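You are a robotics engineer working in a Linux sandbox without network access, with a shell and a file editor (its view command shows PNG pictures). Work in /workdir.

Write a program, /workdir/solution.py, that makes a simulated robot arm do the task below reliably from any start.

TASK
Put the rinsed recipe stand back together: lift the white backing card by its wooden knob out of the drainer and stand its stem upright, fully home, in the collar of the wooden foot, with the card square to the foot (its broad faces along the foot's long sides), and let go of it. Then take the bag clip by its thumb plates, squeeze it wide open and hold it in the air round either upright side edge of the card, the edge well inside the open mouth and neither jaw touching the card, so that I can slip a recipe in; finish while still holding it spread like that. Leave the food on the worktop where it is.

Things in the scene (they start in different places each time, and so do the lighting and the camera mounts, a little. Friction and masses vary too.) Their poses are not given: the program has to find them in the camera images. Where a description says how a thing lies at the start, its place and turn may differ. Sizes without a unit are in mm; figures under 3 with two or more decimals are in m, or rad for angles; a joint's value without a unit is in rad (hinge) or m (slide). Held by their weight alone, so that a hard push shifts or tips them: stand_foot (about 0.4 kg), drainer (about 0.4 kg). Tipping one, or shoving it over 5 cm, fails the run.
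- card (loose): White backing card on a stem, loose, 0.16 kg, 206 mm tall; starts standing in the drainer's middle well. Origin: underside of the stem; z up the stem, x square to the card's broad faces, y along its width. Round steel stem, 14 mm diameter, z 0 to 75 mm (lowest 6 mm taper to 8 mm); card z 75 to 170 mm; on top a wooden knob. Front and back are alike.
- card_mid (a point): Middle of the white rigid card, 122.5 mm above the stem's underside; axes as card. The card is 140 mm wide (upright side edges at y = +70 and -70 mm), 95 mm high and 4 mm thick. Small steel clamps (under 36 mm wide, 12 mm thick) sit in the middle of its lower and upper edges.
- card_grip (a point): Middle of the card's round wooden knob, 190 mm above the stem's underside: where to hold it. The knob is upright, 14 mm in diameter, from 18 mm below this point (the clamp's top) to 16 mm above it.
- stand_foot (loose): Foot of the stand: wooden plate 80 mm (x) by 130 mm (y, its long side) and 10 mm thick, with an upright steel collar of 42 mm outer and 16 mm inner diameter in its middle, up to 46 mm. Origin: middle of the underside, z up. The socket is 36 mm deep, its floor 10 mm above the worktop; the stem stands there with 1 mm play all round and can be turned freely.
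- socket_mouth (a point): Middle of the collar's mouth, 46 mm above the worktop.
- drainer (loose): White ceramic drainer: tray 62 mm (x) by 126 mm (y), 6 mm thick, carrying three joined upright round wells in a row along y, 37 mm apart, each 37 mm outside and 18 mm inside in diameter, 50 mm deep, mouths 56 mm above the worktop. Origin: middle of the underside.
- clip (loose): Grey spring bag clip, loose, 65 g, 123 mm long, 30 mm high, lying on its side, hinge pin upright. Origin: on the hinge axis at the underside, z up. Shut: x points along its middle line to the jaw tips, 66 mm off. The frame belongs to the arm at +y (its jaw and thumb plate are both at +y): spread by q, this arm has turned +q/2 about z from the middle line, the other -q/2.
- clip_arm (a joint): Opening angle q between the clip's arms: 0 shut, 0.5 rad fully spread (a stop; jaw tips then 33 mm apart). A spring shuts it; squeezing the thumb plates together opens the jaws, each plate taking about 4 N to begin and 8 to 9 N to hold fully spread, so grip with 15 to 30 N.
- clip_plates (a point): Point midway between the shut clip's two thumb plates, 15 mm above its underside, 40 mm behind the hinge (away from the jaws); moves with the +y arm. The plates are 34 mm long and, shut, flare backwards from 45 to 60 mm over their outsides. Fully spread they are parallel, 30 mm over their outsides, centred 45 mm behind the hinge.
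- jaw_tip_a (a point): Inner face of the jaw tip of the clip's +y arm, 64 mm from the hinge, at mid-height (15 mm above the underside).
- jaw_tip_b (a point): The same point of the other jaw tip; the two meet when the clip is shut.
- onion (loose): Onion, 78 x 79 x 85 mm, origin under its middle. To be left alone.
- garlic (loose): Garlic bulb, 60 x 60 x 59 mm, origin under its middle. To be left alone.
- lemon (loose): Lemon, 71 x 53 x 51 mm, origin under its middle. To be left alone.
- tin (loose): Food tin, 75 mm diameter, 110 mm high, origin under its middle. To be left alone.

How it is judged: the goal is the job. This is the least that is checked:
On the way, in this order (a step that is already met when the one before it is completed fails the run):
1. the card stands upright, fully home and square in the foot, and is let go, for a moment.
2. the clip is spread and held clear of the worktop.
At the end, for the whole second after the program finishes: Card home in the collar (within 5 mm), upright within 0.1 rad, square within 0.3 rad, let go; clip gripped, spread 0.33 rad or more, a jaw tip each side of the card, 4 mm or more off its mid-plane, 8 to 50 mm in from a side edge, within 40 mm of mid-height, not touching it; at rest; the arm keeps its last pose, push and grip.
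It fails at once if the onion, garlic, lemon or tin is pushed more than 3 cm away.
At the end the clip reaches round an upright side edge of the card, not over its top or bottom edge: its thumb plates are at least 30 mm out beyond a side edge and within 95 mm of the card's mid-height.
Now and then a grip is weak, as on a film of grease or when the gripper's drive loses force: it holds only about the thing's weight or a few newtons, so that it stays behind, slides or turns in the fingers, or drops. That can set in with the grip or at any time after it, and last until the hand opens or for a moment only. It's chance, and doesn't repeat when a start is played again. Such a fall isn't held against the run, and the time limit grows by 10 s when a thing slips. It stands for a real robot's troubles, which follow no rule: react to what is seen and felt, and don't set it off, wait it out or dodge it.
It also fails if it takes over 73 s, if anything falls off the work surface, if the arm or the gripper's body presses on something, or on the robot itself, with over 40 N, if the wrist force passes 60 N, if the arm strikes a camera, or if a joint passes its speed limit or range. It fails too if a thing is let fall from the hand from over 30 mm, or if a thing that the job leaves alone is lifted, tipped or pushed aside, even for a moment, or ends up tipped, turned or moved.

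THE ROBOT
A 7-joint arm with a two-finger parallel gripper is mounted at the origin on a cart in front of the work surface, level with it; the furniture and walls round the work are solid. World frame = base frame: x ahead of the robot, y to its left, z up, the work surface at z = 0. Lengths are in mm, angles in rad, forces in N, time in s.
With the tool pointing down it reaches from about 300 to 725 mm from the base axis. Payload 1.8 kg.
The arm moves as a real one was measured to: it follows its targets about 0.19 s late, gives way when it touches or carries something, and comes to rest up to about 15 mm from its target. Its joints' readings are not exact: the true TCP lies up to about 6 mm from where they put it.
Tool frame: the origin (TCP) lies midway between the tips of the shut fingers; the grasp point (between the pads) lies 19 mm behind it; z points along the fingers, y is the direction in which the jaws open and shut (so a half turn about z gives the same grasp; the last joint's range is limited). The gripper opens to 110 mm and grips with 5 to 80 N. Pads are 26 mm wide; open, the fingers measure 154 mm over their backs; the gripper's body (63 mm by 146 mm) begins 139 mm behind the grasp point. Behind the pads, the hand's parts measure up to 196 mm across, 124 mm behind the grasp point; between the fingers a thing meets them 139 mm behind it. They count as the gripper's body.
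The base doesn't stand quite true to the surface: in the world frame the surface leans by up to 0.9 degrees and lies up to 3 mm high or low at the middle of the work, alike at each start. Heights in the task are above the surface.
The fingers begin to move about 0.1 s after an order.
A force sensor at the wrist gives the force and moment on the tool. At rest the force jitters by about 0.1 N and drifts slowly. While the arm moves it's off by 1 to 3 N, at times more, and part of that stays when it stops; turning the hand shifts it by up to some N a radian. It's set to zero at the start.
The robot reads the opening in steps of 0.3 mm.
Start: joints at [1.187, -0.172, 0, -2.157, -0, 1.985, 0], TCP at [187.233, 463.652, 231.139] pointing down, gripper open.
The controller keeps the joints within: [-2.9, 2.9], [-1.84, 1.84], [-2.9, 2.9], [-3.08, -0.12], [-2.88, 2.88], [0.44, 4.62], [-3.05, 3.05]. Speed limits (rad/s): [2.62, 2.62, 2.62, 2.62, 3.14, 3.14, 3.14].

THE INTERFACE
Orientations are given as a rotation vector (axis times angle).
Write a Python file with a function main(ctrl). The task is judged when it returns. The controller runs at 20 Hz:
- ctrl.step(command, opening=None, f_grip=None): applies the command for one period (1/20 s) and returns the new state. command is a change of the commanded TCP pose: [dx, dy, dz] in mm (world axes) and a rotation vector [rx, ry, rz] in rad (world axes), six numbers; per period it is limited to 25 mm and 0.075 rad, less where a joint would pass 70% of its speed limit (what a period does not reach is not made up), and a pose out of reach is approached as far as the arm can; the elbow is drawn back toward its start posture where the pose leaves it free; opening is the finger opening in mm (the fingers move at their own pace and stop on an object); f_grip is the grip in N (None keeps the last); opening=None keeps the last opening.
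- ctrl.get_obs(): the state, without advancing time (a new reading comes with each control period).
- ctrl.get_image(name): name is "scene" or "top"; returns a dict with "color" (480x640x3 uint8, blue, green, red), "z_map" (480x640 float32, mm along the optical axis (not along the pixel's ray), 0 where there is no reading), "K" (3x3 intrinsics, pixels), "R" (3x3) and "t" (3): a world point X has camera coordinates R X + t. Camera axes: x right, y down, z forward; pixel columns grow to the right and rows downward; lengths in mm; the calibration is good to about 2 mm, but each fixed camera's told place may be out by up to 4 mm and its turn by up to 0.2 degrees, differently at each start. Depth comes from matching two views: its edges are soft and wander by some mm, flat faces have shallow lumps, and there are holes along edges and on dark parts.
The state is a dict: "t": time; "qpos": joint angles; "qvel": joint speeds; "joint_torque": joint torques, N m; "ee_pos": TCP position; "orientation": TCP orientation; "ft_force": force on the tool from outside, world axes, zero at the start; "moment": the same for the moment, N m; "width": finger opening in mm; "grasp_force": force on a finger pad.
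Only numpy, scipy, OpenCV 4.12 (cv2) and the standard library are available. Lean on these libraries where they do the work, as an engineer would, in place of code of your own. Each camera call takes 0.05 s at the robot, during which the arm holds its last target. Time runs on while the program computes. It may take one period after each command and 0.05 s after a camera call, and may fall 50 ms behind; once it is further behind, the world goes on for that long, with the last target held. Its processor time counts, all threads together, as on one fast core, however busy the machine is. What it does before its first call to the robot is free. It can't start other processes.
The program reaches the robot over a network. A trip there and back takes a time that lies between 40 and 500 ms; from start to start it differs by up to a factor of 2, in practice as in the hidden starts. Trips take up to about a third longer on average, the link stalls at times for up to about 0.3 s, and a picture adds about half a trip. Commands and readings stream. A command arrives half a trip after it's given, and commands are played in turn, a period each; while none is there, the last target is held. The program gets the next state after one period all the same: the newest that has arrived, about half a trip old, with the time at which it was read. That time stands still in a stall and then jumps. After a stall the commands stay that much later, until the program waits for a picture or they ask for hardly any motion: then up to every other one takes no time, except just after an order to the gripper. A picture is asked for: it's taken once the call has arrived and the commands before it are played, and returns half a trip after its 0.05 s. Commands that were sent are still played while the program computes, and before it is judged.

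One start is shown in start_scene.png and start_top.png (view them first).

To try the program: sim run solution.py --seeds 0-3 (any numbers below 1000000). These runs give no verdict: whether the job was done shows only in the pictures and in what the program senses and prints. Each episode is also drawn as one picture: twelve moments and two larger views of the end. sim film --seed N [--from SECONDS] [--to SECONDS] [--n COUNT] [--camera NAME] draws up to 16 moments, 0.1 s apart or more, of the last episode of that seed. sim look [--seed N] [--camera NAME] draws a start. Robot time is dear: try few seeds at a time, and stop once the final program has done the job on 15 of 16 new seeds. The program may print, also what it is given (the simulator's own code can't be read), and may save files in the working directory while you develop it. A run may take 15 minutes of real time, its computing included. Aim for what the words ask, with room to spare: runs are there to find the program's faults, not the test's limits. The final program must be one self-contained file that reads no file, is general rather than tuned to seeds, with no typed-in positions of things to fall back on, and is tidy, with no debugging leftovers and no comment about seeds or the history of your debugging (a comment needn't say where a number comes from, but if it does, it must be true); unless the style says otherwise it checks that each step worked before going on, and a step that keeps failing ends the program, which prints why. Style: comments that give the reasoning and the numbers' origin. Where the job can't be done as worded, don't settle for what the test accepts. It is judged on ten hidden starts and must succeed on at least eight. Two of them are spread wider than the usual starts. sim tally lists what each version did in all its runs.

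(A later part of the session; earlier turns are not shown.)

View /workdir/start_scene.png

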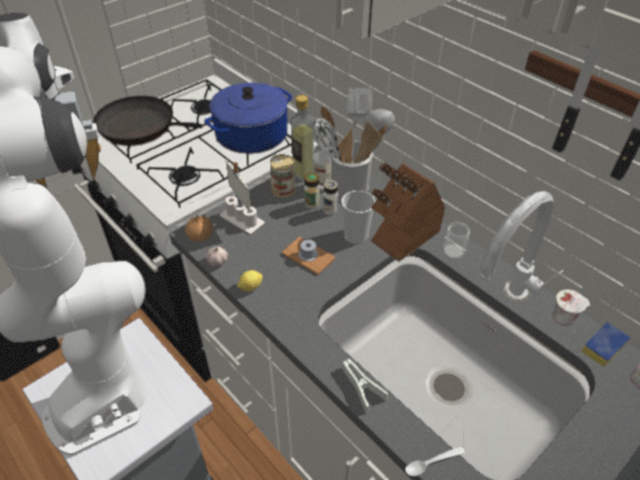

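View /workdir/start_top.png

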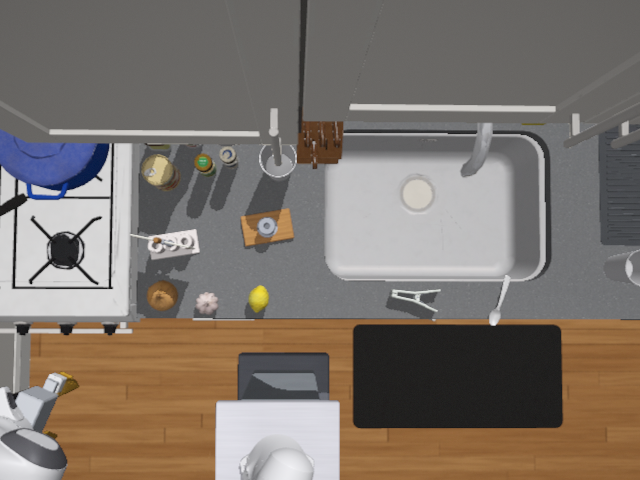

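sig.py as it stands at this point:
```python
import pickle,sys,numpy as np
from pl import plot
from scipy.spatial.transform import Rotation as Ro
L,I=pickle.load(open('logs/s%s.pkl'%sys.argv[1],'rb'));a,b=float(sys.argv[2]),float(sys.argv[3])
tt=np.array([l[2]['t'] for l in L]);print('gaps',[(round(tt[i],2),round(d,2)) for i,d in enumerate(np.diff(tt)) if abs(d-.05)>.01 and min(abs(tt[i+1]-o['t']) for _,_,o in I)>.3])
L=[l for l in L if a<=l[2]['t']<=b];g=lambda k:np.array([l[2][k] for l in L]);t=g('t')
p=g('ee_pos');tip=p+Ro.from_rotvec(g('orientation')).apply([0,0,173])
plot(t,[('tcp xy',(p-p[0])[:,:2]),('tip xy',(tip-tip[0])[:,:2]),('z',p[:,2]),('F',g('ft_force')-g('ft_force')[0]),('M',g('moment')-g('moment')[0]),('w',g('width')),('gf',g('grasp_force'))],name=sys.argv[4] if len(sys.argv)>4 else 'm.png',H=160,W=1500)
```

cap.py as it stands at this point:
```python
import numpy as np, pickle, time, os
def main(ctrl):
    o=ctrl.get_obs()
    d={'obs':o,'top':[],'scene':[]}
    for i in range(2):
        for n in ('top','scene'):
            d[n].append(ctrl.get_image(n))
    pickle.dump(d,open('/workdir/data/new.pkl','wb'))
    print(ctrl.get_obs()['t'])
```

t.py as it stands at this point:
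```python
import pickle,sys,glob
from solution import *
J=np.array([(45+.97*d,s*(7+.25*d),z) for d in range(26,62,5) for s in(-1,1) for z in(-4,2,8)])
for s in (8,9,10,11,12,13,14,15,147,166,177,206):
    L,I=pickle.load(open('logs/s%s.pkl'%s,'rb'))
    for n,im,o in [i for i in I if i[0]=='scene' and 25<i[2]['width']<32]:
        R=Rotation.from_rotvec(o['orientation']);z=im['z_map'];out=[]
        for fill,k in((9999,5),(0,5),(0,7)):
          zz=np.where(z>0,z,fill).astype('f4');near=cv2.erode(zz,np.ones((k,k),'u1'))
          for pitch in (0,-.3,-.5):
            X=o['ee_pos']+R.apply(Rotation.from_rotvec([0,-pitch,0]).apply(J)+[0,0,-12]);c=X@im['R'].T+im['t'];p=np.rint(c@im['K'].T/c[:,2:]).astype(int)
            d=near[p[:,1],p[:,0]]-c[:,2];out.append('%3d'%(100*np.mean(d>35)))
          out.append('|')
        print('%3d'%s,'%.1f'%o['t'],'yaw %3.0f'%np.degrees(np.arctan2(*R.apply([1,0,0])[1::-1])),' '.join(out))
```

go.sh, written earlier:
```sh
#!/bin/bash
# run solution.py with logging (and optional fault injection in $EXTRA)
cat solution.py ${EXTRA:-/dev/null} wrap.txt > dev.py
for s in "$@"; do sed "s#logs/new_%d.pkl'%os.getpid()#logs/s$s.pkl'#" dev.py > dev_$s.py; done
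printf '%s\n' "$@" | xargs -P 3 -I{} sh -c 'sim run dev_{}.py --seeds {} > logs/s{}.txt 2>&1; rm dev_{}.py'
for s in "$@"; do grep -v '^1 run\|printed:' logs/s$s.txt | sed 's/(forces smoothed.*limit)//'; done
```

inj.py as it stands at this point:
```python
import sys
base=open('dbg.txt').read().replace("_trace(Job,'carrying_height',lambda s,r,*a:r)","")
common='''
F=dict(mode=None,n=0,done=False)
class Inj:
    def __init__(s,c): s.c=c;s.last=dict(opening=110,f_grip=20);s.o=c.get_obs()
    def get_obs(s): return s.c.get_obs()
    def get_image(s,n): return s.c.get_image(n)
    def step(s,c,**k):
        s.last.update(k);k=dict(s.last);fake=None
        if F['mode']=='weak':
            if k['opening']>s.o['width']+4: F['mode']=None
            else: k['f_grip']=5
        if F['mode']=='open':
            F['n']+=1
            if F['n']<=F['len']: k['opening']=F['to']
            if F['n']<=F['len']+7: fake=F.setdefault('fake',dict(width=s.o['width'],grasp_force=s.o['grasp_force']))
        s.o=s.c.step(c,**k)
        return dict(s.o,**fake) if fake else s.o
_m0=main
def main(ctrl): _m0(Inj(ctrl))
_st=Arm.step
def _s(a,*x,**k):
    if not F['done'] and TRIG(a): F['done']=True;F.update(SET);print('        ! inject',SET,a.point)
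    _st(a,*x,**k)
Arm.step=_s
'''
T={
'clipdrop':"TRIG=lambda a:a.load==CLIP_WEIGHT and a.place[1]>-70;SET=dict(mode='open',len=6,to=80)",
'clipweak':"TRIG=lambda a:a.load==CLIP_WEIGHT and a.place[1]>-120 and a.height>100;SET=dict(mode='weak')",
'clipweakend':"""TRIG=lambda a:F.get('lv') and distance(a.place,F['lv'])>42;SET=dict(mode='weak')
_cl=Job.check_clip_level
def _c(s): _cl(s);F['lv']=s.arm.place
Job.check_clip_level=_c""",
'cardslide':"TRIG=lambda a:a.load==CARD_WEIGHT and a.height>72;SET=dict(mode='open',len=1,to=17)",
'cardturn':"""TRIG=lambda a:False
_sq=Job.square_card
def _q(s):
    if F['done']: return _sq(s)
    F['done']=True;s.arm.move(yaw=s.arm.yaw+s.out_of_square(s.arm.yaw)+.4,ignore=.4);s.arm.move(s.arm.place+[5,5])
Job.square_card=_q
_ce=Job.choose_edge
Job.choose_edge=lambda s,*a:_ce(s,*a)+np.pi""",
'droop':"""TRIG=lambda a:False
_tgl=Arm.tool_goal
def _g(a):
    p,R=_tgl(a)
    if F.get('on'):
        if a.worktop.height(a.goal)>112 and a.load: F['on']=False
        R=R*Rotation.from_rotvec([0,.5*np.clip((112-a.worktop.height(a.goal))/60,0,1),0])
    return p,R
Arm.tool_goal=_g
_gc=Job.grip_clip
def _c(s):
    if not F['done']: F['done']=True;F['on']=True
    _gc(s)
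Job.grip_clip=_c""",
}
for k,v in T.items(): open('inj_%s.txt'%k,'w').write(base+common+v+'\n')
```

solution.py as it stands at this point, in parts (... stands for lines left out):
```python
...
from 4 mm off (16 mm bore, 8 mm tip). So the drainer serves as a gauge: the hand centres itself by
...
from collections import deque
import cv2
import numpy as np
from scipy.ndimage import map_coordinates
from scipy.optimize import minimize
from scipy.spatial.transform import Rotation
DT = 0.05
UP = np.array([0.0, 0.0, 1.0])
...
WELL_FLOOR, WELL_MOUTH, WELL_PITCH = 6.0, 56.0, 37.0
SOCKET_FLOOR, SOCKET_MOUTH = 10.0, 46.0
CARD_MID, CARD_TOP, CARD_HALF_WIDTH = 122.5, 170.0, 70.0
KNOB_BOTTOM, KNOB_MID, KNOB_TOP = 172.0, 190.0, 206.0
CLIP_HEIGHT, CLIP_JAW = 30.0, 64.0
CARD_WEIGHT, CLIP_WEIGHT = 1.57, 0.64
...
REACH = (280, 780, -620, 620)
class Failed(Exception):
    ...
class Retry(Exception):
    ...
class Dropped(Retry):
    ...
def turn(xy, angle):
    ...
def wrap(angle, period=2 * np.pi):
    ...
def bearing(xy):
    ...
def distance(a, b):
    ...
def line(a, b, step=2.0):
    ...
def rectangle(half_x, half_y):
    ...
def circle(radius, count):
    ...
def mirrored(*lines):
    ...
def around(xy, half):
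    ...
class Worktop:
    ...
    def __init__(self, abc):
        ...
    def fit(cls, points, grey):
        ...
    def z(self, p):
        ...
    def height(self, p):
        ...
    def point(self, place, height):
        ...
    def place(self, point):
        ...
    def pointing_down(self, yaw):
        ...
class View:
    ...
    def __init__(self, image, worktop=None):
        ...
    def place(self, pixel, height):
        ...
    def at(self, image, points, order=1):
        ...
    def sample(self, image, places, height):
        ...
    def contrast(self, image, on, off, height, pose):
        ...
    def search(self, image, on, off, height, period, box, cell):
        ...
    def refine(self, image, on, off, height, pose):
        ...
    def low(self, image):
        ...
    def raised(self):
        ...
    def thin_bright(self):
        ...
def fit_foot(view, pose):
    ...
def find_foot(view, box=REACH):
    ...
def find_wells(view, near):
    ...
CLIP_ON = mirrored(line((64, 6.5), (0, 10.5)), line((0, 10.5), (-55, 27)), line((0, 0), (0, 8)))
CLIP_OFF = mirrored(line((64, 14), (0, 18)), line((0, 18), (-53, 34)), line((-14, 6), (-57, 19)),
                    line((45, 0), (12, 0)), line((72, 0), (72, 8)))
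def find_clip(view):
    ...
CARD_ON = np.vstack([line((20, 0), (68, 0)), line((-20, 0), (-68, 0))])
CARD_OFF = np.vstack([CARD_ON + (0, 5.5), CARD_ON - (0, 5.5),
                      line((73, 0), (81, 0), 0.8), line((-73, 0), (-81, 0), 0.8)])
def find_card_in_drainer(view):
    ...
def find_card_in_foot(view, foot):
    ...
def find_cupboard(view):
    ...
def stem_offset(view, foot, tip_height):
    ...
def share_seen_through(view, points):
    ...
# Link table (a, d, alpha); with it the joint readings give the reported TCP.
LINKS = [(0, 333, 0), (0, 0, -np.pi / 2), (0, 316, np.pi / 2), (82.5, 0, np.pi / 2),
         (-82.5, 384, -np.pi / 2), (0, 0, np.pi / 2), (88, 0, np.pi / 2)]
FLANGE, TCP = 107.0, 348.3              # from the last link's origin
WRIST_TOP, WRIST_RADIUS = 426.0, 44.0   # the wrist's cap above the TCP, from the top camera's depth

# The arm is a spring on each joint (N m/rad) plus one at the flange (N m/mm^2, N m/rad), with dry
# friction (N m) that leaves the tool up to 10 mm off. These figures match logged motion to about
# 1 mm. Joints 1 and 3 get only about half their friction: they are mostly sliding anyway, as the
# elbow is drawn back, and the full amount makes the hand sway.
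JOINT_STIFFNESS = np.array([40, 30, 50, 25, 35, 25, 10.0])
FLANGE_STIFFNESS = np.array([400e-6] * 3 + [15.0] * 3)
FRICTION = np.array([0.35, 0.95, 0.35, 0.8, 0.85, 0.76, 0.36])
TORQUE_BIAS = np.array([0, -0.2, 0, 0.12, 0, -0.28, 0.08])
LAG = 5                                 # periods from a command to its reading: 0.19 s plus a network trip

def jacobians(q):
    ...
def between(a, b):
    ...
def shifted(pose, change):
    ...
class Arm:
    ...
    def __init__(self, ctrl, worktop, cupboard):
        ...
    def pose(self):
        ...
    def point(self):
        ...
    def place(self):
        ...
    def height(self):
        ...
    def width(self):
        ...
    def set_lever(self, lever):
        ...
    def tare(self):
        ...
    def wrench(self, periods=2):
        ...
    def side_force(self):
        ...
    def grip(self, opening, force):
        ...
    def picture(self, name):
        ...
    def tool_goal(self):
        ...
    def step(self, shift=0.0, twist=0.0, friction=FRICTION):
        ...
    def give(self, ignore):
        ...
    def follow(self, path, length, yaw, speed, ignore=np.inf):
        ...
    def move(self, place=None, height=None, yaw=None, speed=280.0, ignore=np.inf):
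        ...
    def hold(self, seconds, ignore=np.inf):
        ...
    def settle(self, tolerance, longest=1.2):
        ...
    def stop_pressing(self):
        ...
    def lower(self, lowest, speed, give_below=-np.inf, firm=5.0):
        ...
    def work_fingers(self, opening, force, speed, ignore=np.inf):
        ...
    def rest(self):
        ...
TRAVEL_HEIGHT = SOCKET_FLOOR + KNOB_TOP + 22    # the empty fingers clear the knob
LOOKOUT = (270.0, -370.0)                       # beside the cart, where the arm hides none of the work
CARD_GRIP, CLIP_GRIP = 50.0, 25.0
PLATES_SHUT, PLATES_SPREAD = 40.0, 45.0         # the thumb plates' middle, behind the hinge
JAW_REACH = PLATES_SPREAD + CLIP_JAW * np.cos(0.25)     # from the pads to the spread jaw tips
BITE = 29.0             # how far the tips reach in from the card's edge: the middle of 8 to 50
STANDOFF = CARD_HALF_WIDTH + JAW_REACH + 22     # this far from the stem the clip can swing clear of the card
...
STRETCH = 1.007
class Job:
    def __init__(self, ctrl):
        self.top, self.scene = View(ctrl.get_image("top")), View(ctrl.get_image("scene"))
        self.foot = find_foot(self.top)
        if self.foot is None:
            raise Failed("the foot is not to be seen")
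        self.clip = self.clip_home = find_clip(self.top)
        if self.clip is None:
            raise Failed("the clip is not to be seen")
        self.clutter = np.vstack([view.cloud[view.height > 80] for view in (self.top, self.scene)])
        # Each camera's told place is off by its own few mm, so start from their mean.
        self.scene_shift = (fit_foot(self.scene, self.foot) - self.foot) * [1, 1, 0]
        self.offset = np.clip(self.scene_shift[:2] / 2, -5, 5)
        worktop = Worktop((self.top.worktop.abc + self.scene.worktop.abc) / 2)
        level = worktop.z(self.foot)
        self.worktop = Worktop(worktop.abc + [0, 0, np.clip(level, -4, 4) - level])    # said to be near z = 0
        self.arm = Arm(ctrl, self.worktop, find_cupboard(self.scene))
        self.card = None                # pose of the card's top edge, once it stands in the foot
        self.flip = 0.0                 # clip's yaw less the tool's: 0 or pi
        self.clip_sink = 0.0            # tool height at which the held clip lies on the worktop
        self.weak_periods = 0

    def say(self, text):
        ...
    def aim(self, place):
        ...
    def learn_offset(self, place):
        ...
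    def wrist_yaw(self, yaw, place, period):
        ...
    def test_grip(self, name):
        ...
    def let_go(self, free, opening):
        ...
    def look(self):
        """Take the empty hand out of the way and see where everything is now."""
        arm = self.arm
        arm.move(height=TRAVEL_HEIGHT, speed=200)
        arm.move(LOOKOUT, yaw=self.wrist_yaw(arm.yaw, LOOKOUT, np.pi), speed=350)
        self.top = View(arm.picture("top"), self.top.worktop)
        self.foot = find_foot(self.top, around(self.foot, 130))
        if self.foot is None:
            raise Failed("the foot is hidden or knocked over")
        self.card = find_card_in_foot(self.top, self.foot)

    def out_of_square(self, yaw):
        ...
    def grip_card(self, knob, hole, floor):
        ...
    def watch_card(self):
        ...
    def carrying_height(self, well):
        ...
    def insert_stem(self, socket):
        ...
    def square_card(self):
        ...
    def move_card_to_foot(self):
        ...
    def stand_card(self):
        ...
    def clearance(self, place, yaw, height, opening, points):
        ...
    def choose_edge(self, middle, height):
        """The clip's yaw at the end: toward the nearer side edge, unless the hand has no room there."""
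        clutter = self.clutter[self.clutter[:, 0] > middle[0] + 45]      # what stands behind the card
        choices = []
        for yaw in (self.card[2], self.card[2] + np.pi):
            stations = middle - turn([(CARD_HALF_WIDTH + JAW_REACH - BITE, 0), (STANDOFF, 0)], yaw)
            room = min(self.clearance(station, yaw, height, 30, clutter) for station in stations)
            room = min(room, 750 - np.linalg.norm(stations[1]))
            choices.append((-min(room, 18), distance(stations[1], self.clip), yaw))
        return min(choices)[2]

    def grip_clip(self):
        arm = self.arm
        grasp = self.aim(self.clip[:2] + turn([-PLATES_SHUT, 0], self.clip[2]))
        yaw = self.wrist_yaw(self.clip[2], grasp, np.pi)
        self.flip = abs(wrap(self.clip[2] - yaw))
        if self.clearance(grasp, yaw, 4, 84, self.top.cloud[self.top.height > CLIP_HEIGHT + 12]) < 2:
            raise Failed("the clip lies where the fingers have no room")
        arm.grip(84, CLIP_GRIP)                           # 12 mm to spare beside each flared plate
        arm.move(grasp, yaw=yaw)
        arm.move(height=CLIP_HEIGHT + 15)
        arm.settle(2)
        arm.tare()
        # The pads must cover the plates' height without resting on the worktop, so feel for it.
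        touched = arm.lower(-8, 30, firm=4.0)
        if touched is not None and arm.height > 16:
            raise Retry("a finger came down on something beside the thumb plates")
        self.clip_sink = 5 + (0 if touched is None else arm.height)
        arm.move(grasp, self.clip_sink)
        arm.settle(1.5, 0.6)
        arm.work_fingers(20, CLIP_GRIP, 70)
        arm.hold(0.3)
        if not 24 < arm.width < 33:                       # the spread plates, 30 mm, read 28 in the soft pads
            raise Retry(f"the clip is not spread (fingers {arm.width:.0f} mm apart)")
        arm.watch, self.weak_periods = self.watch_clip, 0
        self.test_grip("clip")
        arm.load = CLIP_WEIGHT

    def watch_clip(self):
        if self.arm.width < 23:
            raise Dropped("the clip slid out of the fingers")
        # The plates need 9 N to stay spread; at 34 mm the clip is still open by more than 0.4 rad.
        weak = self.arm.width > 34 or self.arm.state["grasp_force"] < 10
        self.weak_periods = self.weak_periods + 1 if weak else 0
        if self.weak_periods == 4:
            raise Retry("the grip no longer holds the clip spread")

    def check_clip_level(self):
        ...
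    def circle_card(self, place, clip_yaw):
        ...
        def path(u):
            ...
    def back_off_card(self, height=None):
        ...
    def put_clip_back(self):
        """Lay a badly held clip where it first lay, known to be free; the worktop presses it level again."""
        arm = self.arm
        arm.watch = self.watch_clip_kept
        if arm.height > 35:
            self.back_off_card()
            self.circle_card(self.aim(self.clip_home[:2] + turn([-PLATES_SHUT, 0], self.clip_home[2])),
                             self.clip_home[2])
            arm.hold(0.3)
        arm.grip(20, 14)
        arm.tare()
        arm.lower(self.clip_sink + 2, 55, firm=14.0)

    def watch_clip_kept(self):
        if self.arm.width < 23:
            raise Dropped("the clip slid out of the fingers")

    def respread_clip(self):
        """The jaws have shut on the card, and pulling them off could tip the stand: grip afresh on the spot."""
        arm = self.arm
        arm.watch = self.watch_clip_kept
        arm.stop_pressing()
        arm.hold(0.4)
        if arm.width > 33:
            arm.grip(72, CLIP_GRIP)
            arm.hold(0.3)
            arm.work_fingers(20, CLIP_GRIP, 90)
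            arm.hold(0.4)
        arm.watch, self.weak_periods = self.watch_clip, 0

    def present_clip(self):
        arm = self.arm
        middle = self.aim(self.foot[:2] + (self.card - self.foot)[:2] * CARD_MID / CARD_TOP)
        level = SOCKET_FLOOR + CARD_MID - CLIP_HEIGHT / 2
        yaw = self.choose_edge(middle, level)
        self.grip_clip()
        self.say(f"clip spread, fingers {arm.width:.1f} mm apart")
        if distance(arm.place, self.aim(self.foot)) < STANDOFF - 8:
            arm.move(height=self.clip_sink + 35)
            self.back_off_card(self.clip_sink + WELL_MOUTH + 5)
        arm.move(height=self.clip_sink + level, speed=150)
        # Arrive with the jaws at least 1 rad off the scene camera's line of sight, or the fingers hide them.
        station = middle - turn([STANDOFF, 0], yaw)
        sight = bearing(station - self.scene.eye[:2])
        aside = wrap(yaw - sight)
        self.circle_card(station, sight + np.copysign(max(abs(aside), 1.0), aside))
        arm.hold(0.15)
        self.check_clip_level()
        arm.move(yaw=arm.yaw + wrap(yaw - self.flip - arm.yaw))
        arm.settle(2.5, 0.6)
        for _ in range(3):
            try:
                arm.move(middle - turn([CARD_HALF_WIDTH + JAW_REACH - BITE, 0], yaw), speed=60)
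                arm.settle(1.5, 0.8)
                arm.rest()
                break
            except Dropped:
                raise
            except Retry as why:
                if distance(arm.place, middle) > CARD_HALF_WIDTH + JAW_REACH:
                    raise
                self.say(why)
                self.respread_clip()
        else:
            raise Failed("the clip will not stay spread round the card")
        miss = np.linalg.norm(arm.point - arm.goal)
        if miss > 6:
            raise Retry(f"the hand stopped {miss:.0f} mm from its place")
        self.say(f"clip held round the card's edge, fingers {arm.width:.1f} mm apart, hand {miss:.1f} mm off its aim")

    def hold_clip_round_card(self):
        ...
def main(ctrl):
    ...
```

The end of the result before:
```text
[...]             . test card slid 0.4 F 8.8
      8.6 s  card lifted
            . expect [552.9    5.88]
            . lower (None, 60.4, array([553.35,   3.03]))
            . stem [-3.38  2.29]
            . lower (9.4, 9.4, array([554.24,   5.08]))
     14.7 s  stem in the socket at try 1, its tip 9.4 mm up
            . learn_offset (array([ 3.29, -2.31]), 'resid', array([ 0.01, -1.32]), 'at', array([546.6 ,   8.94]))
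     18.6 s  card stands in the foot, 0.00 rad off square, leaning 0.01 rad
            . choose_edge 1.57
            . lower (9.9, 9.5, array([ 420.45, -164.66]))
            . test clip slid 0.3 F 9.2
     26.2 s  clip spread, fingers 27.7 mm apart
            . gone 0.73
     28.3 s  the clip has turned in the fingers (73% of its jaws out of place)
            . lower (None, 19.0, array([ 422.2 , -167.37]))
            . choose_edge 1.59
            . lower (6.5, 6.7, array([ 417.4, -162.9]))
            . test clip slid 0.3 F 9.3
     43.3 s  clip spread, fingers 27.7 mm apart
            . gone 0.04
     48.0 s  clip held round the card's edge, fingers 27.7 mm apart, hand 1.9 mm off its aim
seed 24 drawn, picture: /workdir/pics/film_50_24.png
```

```bash
cd /workdir; sed -i "s/F.get('lv') and/'lv' in F and/" inj.py; python3 inj.py;  for p in clipdrop:21 clipweakend:22; do echo "=== $p"; EXTRA=inj_${p%:*}.txt ./go.sh ${p#*:} | tail -14; done; python3 -c "
import cv2,numpy as np
im=cv2.imread('pics/film_49_1.png');print(im.shape)
a=im[830:960,140:330];b=im[780:950,780:980]
cv2.imwrite('m.png',np.hstack([cv2.resize(a,(950,650),interpolation=2),cv2.resize(b,(765,650),interpolation=2)]))"
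```

View /workdir/m.png

```text
=== clipdrop:21
            . lower (-3.0, -2.9, array([ 430.97, -213.12]))
            . test clip slid 0.3 F 8.0
     26.0 s  clip spread, fingers 28.0 mm apart
            ! inject {'mode': 'open', 'len': 6, 'to': 80} [469.61 -65.55 124.82]
            . gone 0.9
     28.4 s  the clip has turned in the fingers (90% of its jaws out of place)
     28.5 s  the clip slid out of the fingers
            . choose_edge 1.33
            . lower (-3.2, -3.3, array([569.88,  91.21]))
            . test clip slid 0.2 F 7.9
     42.7 s  clip spread, fingers 28.6 mm apart
            . gone 0.0
     48.1 s  clip held round the card's edge, fingers 28.6 mm apart, hand 1.5 mm off its aim
seed 21 drawn, picture: /workdir/pics/film_51_21.png
=== clipweakend:22
            . lower (9.9, 9.9, array([544.94,  59.35]))
     25.0 s  stem in the socket at try 1, its tip 9.9 mm up
            . learn_offset (array([1.28, 1.7 ]), 'resid', array([ 0.23, -2.55]), 'at', array([539.06,  59.83]))
     28.8 s  card stands in the foot, 0.01 rad off square, leaning 0.01 rad
            . choose_edge 1.67
            . lower (4.2, 4.1, array([ 412.34, -355.02]))
            . test clip slid 0.4 F 9.4
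     36.2 s  clip spread, fingers 27.7 mm apart
            . gone 0.0
            ! inject {'mode': 'weak'} [560.63 -87.03 124.94]
     40.3 s  the grip no longer holds the clip spread
     41.7 s  the clip slid out of the fingers
    Stopped: the clip does not lie on its side on the worktop
seed 22 drawn, picture: /workdir/pics/film_52_22.png
(1125, 1200, 3)
```

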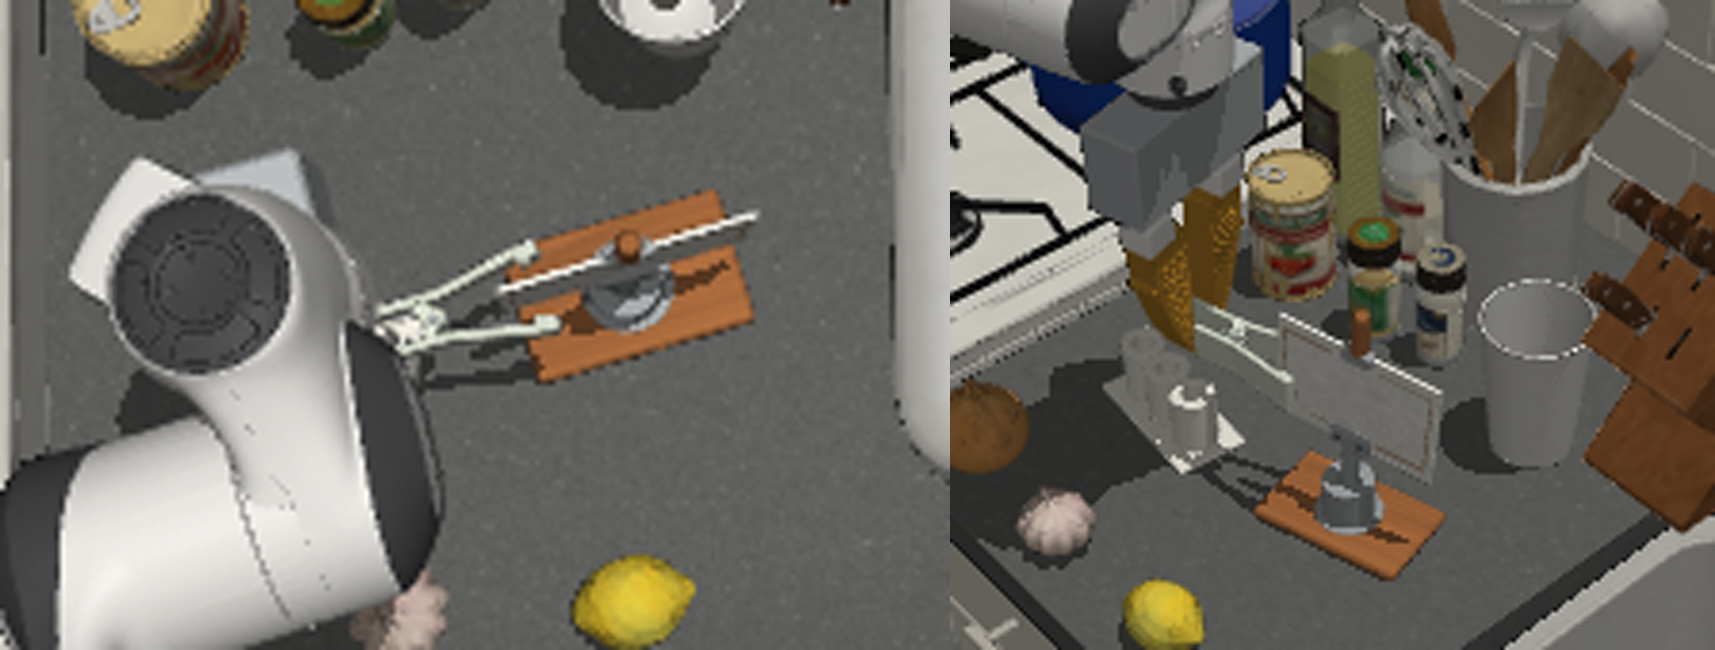

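```bash
cd /workdir; head -12 logs/s22.txt; sim film --seed 22 --from 39.8 --to 42.6 --n 12 --camera scene; python3 sig.py 22 39 42.5 m2.png; python3 - <<'E'
import cv2,glob,os,numpy as np,pickle
f=max(glob.glob('pics/*'),key=os.path.getmtime);print(f,cv2.imread(f).shape)
L,I=pickle.load(open('logs/s22.pkl','rb'));cv2.imwrite('m.png',cv2.resize(I[-1][1]['color'][130:330,120:420],None,fx=4,fy=4,interpolation=2))
E
```

View /workdir/m.png

View /workdir/m2.png

```text
seed 22: ran (47.05 s, 1.12 s of it while the program computed)
  peaks (forces smoothed over 0.04 s; joint_speed as a share of its limit): {'wrist_N': 10.07, 'joint_speed': 0.38}
  printed:
            . learn_offset (array([0.43, 1.63]), 'resid', array([ 0.19, -1.76]), 'at', array([562.01, 248.71]))
            . test card slid 4.2 F 2.7
      7.8 s  the grip on the card is weak: it slid under a light push
            . learn_offset (array([-0.01,  1.58]), 'resid', array([ 0.23, -2.39]), 'at', array([561.97, 248.64]))
            . test card slid 0.4 F 7.6
     19.6 s  card lifted
            . expect [543.05  59.44]
            . lower (None, 61.1, array([543.92,  59.45]))
            . stem [4.1  4.26]
picture: /workdir/pics/part_0_22.png
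gaps [(np.float64(28.59), np.float64(0.48))]
pics/part_0_22.png (675, 1200, 3)
```

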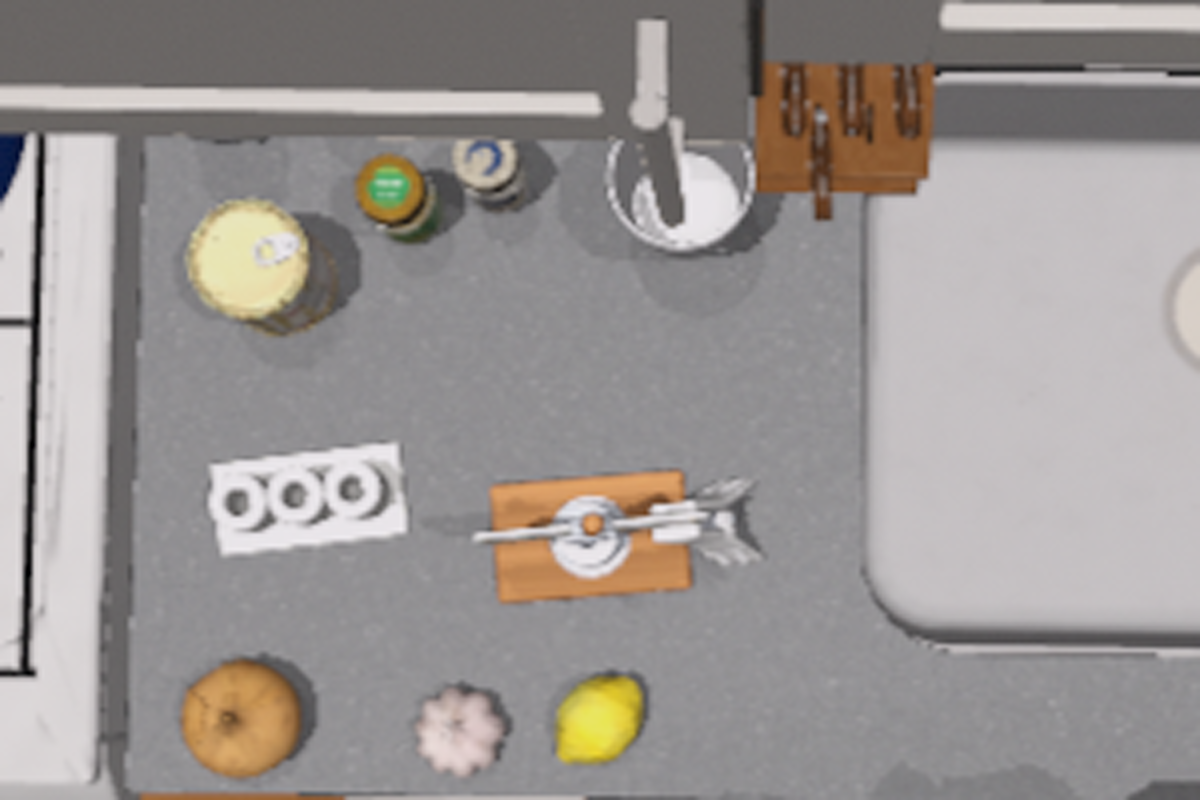

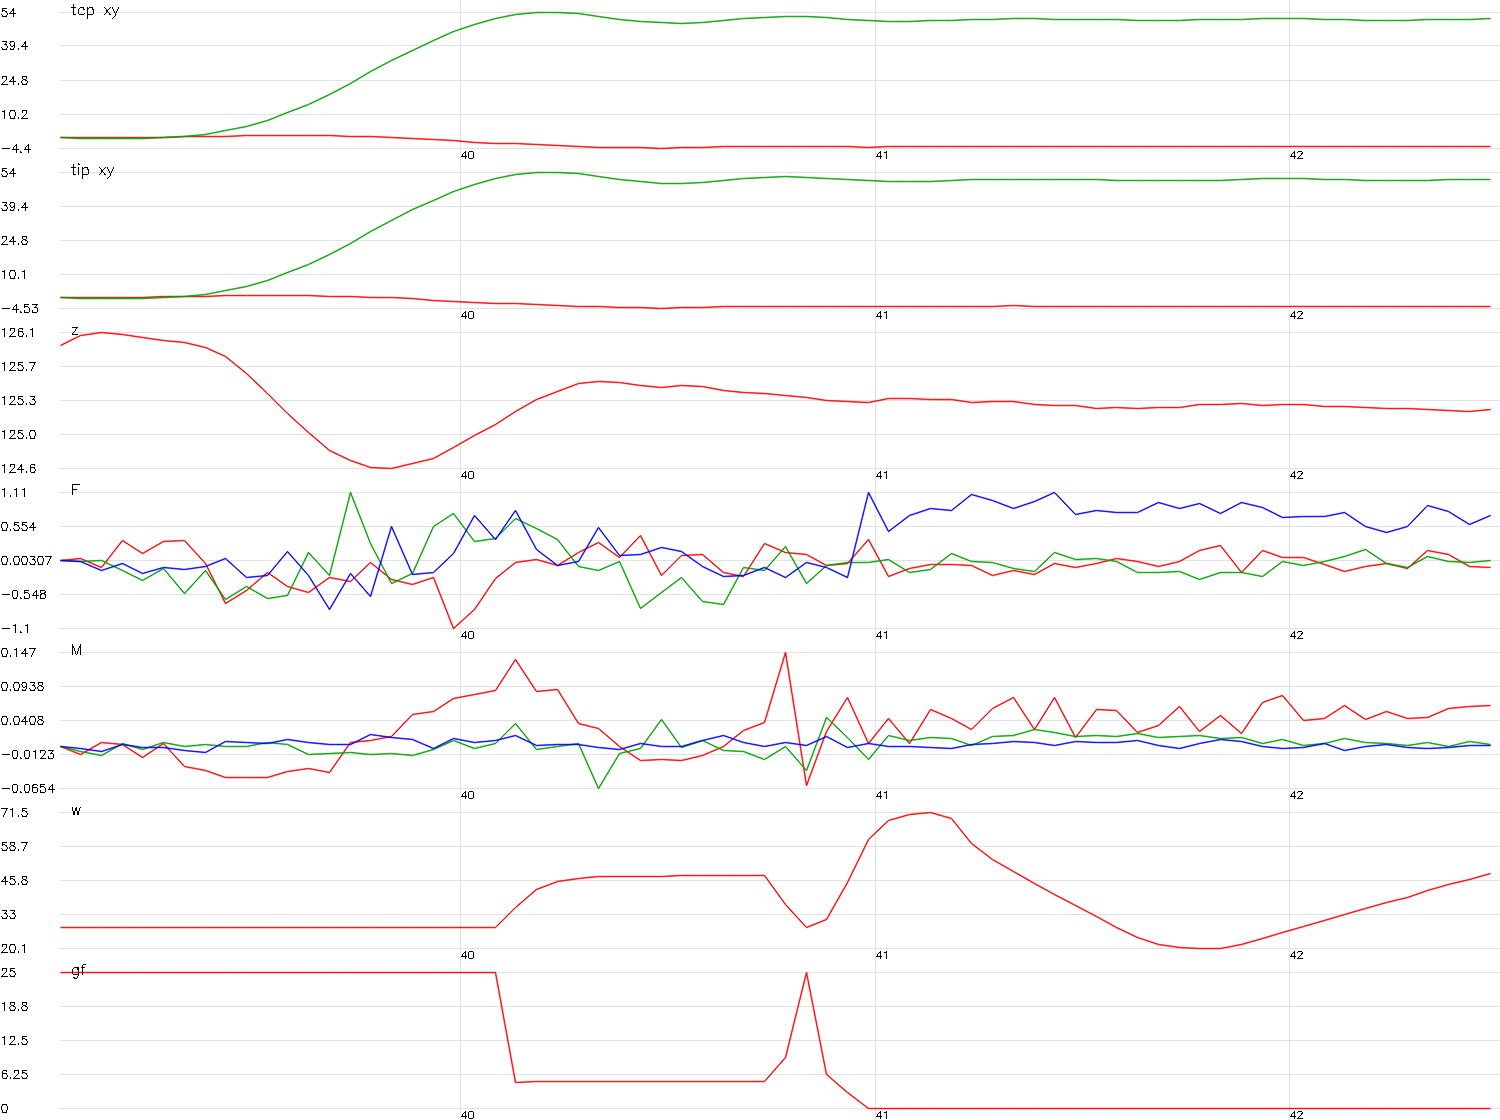

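```bash
cd /workdir; python3 - <<'E'
s=open('solution.py').read()
def rep(a,b):
    global s
    assert s.count(a)==1,(a,s.count(a));s=s.replace(a,b)
a=s.index("    def respread_clip");b=s.index("    def present_clip");s=s[:a]+s[b:]
a=s.index("        for _ in range(3):\n            try:\n                arm.move(middle");b=s.index("        miss = np.linalg.norm(arm.point - arm.goal)")
s=s[:a]+'''        arm.move(middle - turn([CARD_HALF_WIDTH + JAW_REACH - BITE, 0], yaw), speed=60)
        arm.settle(1.5, 0.8)
        arm.rest()
        # The hand hides the jaws from both cameras now, so the last check is by the arm's own readings.
'''+s[b:]
rep('''    def watch_clip_kept(self):
        if self.arm.width < 23:
            raise Dropped("the clip slid out of the fingers")

''','')
rep('''    def watch_clip(self):
        if self.arm.width < 23:
            raise Dropped("the clip slid out of the fingers")
''','''    def watch_clip_held(self):
        if self.arm.width < 23:
            raise Dropped("the clip slid out of the fingers")

    def watch_clip_spread(self):
        self.watch_clip_held()
''')
s=s.replace("self.watch_clip_kept","self.watch_clip_held").replace("= self.watch_clip, 0","= self.watch_clip_spread, 0").replace("clip_sink","clip_down")
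rep("still open by more than 0.4 rad","still open by about 0.4 rad")
rep('''        self.clutter = np.vstack([view.cloud[view.height > 80] for view in (self.top, self.scene)])
''','')
rep('''        clutter = self.clutter[self.clutter[:, 0] > middle[0] + 45]      # what stands behind the card
''','''        clutter = np.vstack([view.cloud[(view.height > height) & (view.cloud[..., 0] > middle[0] + 45)]
                             for view in (self.top, self.scene)])        # what stands behind the card
''')
rep('''            room = min(room, 750 - np.linalg.norm(stations[1]))
''','''            room = min(room, 750 - np.linalg.norm(stations[1]))          # 18 to spare is about the arm's reach
''')
rep('''        self.top = View(arm.picture("top"), self.top.worktop)
''','''        self.top = View(arm.picture("top"), self.top.worktop)
        self.scene = View(arm.picture("scene"), self.scene.worktop)
''')
rep('''        if self.clearance(grasp, yaw, 4, 84, self.top.cloud[self.top.height > CLIP_HEIGHT + 12]) < 2:
''','''        others = self.top.cloud[(self.top.height > CLIP_HEIGHT + 5) & (distance(self.top.cloud, grasp) < 160)]
        others = others[distance(others[:, None], self.clip[:2] + turn(CLIP_ON, self.clip[2])).min(1) > 14]
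        if self.clearance(grasp, yaw, 5, 84, others) < 2:
''')
rep('''# friction (N m) that leaves the tool up to 10 mm off. These figures match logged motion to about
# 1 mm. Joints 1 and 3 get only about half their friction: they are mostly sliding anyway, as the
# elbow is drawn back, and the full amount makes the hand sway.''','''# friction (N m) that leaves the tool up to 10 mm off; the figures were identified from logged joint
# torques and motion. Joints 1 and 3 get only about half their friction: they are mostly sliding
# anyway, as the elbow is drawn back, and the full amount would make the hand sway.''')
open('solution.py','w').write(s)
E
python3 - <<'E'
import pickle,glob,numpy as np
print(max(np.linalg.norm(l[2]['ft_force']) for f in glob.glob('/workdir/logs/s*.pkl') for l in pickle.load(open(f,'rb'))[0] if l[2]['width']>55 and l[2]['ee_pos'][2]>60))
E
sed -i 's/range(2)/range(1)/; s#new.pkl.,#c_%d.pkl'"'"'%os.getpid(),#' cap.py; sim run cap.py --seeds 300-335 | tail -1; cat > t.py <<'E'
import pickle,glob
from solution import *
import solution as S
np.set_printoptions(suppress=True,precision=1,linewidth=200)
for f in sorted(glob.glob('data/c_*.pkl')):
    d=pickle.load(open(f,'rb'));t,sc=View(d['top'][0]),View(d['scene'][0])
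    ft,c,k=find_foot(t),find_clip(t),find_card_in_drainer(t)
    if ft is None or c is None or k is None: print(f,'MISSING',ft,c,k);continue
    w=find_wells(t,k);g=c[:2]+turn([-40,0],c[2])
    o=t.cloud[(t.height>35)&(distance(t.cloud,g)<160)];o=o[distance(o[:,None],c[:2]+turn(CLIP_ON,c[2])).min(1)>14]
    class J: worktop=t.worktop;top=t;foot=ft
    print(ft,k,'well',distance(w,k).argmin(),(k[:2]-w[1]),'clip',c,'%.2f'%t.contrast(t.thin_bright(),CLIP_ON,CLIP_OFF,30,c),'sc',(fit_foot(sc,ft)-ft)[:2],np.array(find_cupboard(sc)),'ghost',find_card_in_foot(t,ft),'room %.0f'%Job.clearance(J,g,c[2],5,84,o),Job.carrying_height(J,w[1]))
E
python3 t.py
```

```text
9.015795757900289
36 run
[553.7 -16.4   3. ] [526.1 239.1   2. ] well 1 [-0.6 -1.7] clip [ 437.7 -256.2    1.6] 0.83 sc [0.6 1.5] [647.4 641.6] ghost None room inf 78.0
[622.4 -22.2   0.3] [519.  269.2   2. ] well 1 [-0.1 -1.4] clip [ 428.5 -188.5    2. ] 0.92 sc [5.9 5.9] [651.1 643.8] ghost None room inf 78.0
[583.2  67.3   0. ] [539.6 255.8   1.5] well 1 [-0.6 -1.3] clip [ 421.8 -199.4    1.5] 0.87 sc [-4.4  4. ] [651.5 635.2] ghost None room inf 78.0
[599.3  51.6   3. ] [590.6 247.9   2.1] well 1 [-0.7 -1.3] clip [ 428.  -170.9    1.3] 0.94 sc [-6.  -3.6] [647.4 640.1] ghost None room inf 78.0
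[563.1 237.9   0.1] [523.9  30.7   1.1] well 1 [-0.3 -0. ] clip [ 430.2 -170.8    1.3] 0.94 sc [ 2.  -6.5] [650.5 642.2] ghost None room inf 78.0
[550.4 -11.1   0. ] [579.  201.7   1.3] well 1 [-0.1 -0.3] clip [ 411.4 -264.     1.6] 0.91 sc [-3.8  2. ] [643.2 647.6] ghost None room inf 78.0
[558.5  21.1   0.2] [523.1 204.6   1.1] well 1 [-1.1 -0.3] clip [ 421.1 -259.1    1.4] 0.89 sc [-1.8 -1.3] [645.9 640.6] ghost None room inf 78.0
[602.1 252.6   0.2] [554.2  26.6   1.8] well 1 [ 0.7 -0. ] clip [ 422.9 -203.1    1.7] 0.95 sc [-11.3  -1.1] [644.3 638.7] ghost None room inf 78.0
[529.4  57.    0. ] [588.9 238.6   2.1] well 1 [-0.5 -1.5] clip [ 437.4 -176.2    1.3] 0.81 sc [6.1 2.6] [646.3 644.4] ghost None room inf 78.0
[552.  255.2   0.1] [519.4 -14.3   1.8] well 1 [-0.5  0. ] clip [ 414.6 -287.8    1.6] 0.88 sc [-5.7 -0.8] [651.4 646.8] ghost None room inf 78.0
[623.  235.7   0.1] [538.9   9.8   1.7] well 1 [-0.9  1.1] clip [ 422.  -218.8    2. ] 0.95 sc [-3.9  3.1] [644.7 640.3] ghost None room inf 78.0
[549.9 255.8   0.1] [517.7  78.8   1.2] well 1 [-0.7 -0.5] clip [ 426.8 -217.4    1.3] 0.96 sc [-4.9  1. ] [655.8 642.5] ghost None room inf 78.0
[564.  254.2   2.9] [525.9  51.2   1.6] well 1 [0.1 0. ] clip [ 423.7 -161.3    1.4] 0.87 sc [-0.6  3.6] [644.1 644.9] ghost None room inf 78.0
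[531.7 248.3   3.1] [574.   38.3   1.8] well 1 [-1.  -0.1] clip [ 432.  -121.1    1.4] 0.87 sc [ 4.8 -6.2] [653.6 639.4] ghost None room 135 78.0
[564.3   7.4   0. ] [549.6 194.3   1.7] well 1 [-0.7 -0.9] clip [ 434.5 -210.2    1.6] 0.91 sc [3.7 6.3] [653.3 639.5] ghost None room inf 78.0
[548.2 280.    0.1] [543.   76.6   2.2] well 1 [-0.4 -0.4] clip [ 408.6 -170.7    1.8] 0.90 sc [ 3.9 -2. ] [648.1 641.9] ghost None room inf 78.0
[599.8 232.8   0. ] [576.   48.4   1.5] well 1 [-0.6 -0.6] clip [ 436.7 -206.8    1.5] 0.89 sc [-3.  -5.8] [647.1 636.8] ghost None room inf 78.0
[597.8 -28.2   0.2] [585.6 218.5   1.2] well 1 [-0.7 -0.2] clip [ 415.6 -209.3    1.7] 0.88 sc [ 3.5 -3. ] [650.8 642.3] ghost None room inf 78.0
[581.6 259.9   2.9] [601.9 -20.1   1.3] well 1 [0.5 0.6] clip [ 431.1 -211.5    1.8] 0.84 sc [ 1.6 -3.4] [644.9 638.4] ghost None room inf 78.0
[523.9  63.9   3. ] [581.7 289.2   2.1] well 1 [-0.9 -1.5] clip [ 423.  -298.1    1.3] 0.84 sc [-0.2 -6.8] [644.  641.2] ghost None room inf 78.0
[544.8  17.9   0.1] [532.9 202.7   2.1] well 1 [-1.3 -1.5] clip [ 432.8 -118.2    1.3] 0.90 sc [-1.3  1.7] [644.8 647.1] ghost None room inf 78.0
[573.7  -1.4   0.1] [551.9 222.2   1.6] well 1 [-0.6 -1.1] clip [ 430.8 -159.2    1.4] 0.89 sc [ 3.7 -5.9] [648.8 643.4] ghost None room inf 78.0
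[547.5  33.2   3. ] [557.2 277.3   2. ] well 1 [-0.5 -0.4] clip [ 426.6 -289.8    1.4] 0.91 sc [-11.5  -3.1] [636.  645.8] ghost None room inf 78.0
[579.4 -16.1   0.1] [597.5 195.5   1.6] well 1 [-0.5 -1. ] clip [ 432.1 -287.6    1.2] 0.93 sc [-3.2  6.7] [647.4 644.8] ghost None room inf 78.0
[595.7  54.4   3. ] [600.3 239.4   1.9] well 1 [ 0.2 -1.3] clip [ 430.2 -215.     1.9] 0.82 sc [-6.  -1.4] [643.2 646.5] ghost None room inf 78.0
[571.5 211.8   0.1] [568.9   4.5   1.1] well 1 [-0.5 -0.2] clip [ 412.6 -248.4    1.7] 0.92 sc [-1.1  3.9] [647.6 644.5] ghost None room inf 78.0
[586.2 248.2   0.3] [531.9  18.5   1.7] well 1 [-0.5  0.2] clip [ 435.9 -253.7    1.8] 0.86 sc [-0.4 -4.6] [655.7 637.5] ghost None room inf 78.0
[532.3 233.8   2.9] [629.4  60.3   2.2] well 1 [-0.5  0.6] clip [ 432.  -204.1    1.7] 0.79 sc [7.3 5. ] [648.5 643.2] ghost None room inf 78.0
[552.5 278.2   0.1] [607.6  44.8   2.1] well 1 [-0.8 -0.6] clip [ 422.2 -197.1    2. ] 0.95 sc [8.2 5. ] [650.1 640.3] ghost None room inf 78.0
[556.9  25.6   0.3] [568.8 271.7   2.2] well 1 [-0.4 -1.3] clip [ 405.  -207.6    1.6] 0.96 sc [4.8 7.3] [646.9 650.1] ghost None room inf 78.0
[543.1 228.9   3. ] [581.8   9.7   1.2] well 1 [-0.3 -0. ] clip [ 425.2 -118.8    1.6] 0.92 sc [2.6 1.5] [650.  647.4] ghost None room inf 78.0
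[638.8  69.5   3. ] [606.6 243.2   1.4] well 1 [-0.8 -2. ] clip [ 440.  -161.1    1.2] 0.93 sc [ 6.4 -1.7] [651.4 638.9] ghost None room inf 78.0
[595.2 280.6   0.1] [594.1   9.    1.5] well 1 [-0.4  0.6] clip [ 434.4 -164.5    1.1] 0.95 sc [-0.8 -0.6] [646.2 644.4] ghost None room inf 78.0
[572.6  27.7   0.2] [624.7 243.6   1.7] well 1 [-0.6 -1.2] clip [ 427.9 -222.9    1.9] 0.92 sc [ 3.4 -1.7] [647.5 645.1] ghost None room inf 78.0
[536.3 269.1   3. ] [547.9  46.5   1.7] well 1 [-0.6 -0.1] clip [ 437.5 -158.8    2. ] 0.89 sc [-4.1  3.4] [647.5 641.8] ghost None room inf 78.0
[587.5 -21.4   3.1] [583.7 185.7   1.6] well 1 [-1.2 -1.3] clip [424.6 -95.7   1.3] 0.94 sc [2.  1.8] [646.8 644. ] ghost None room inf 78.0
```

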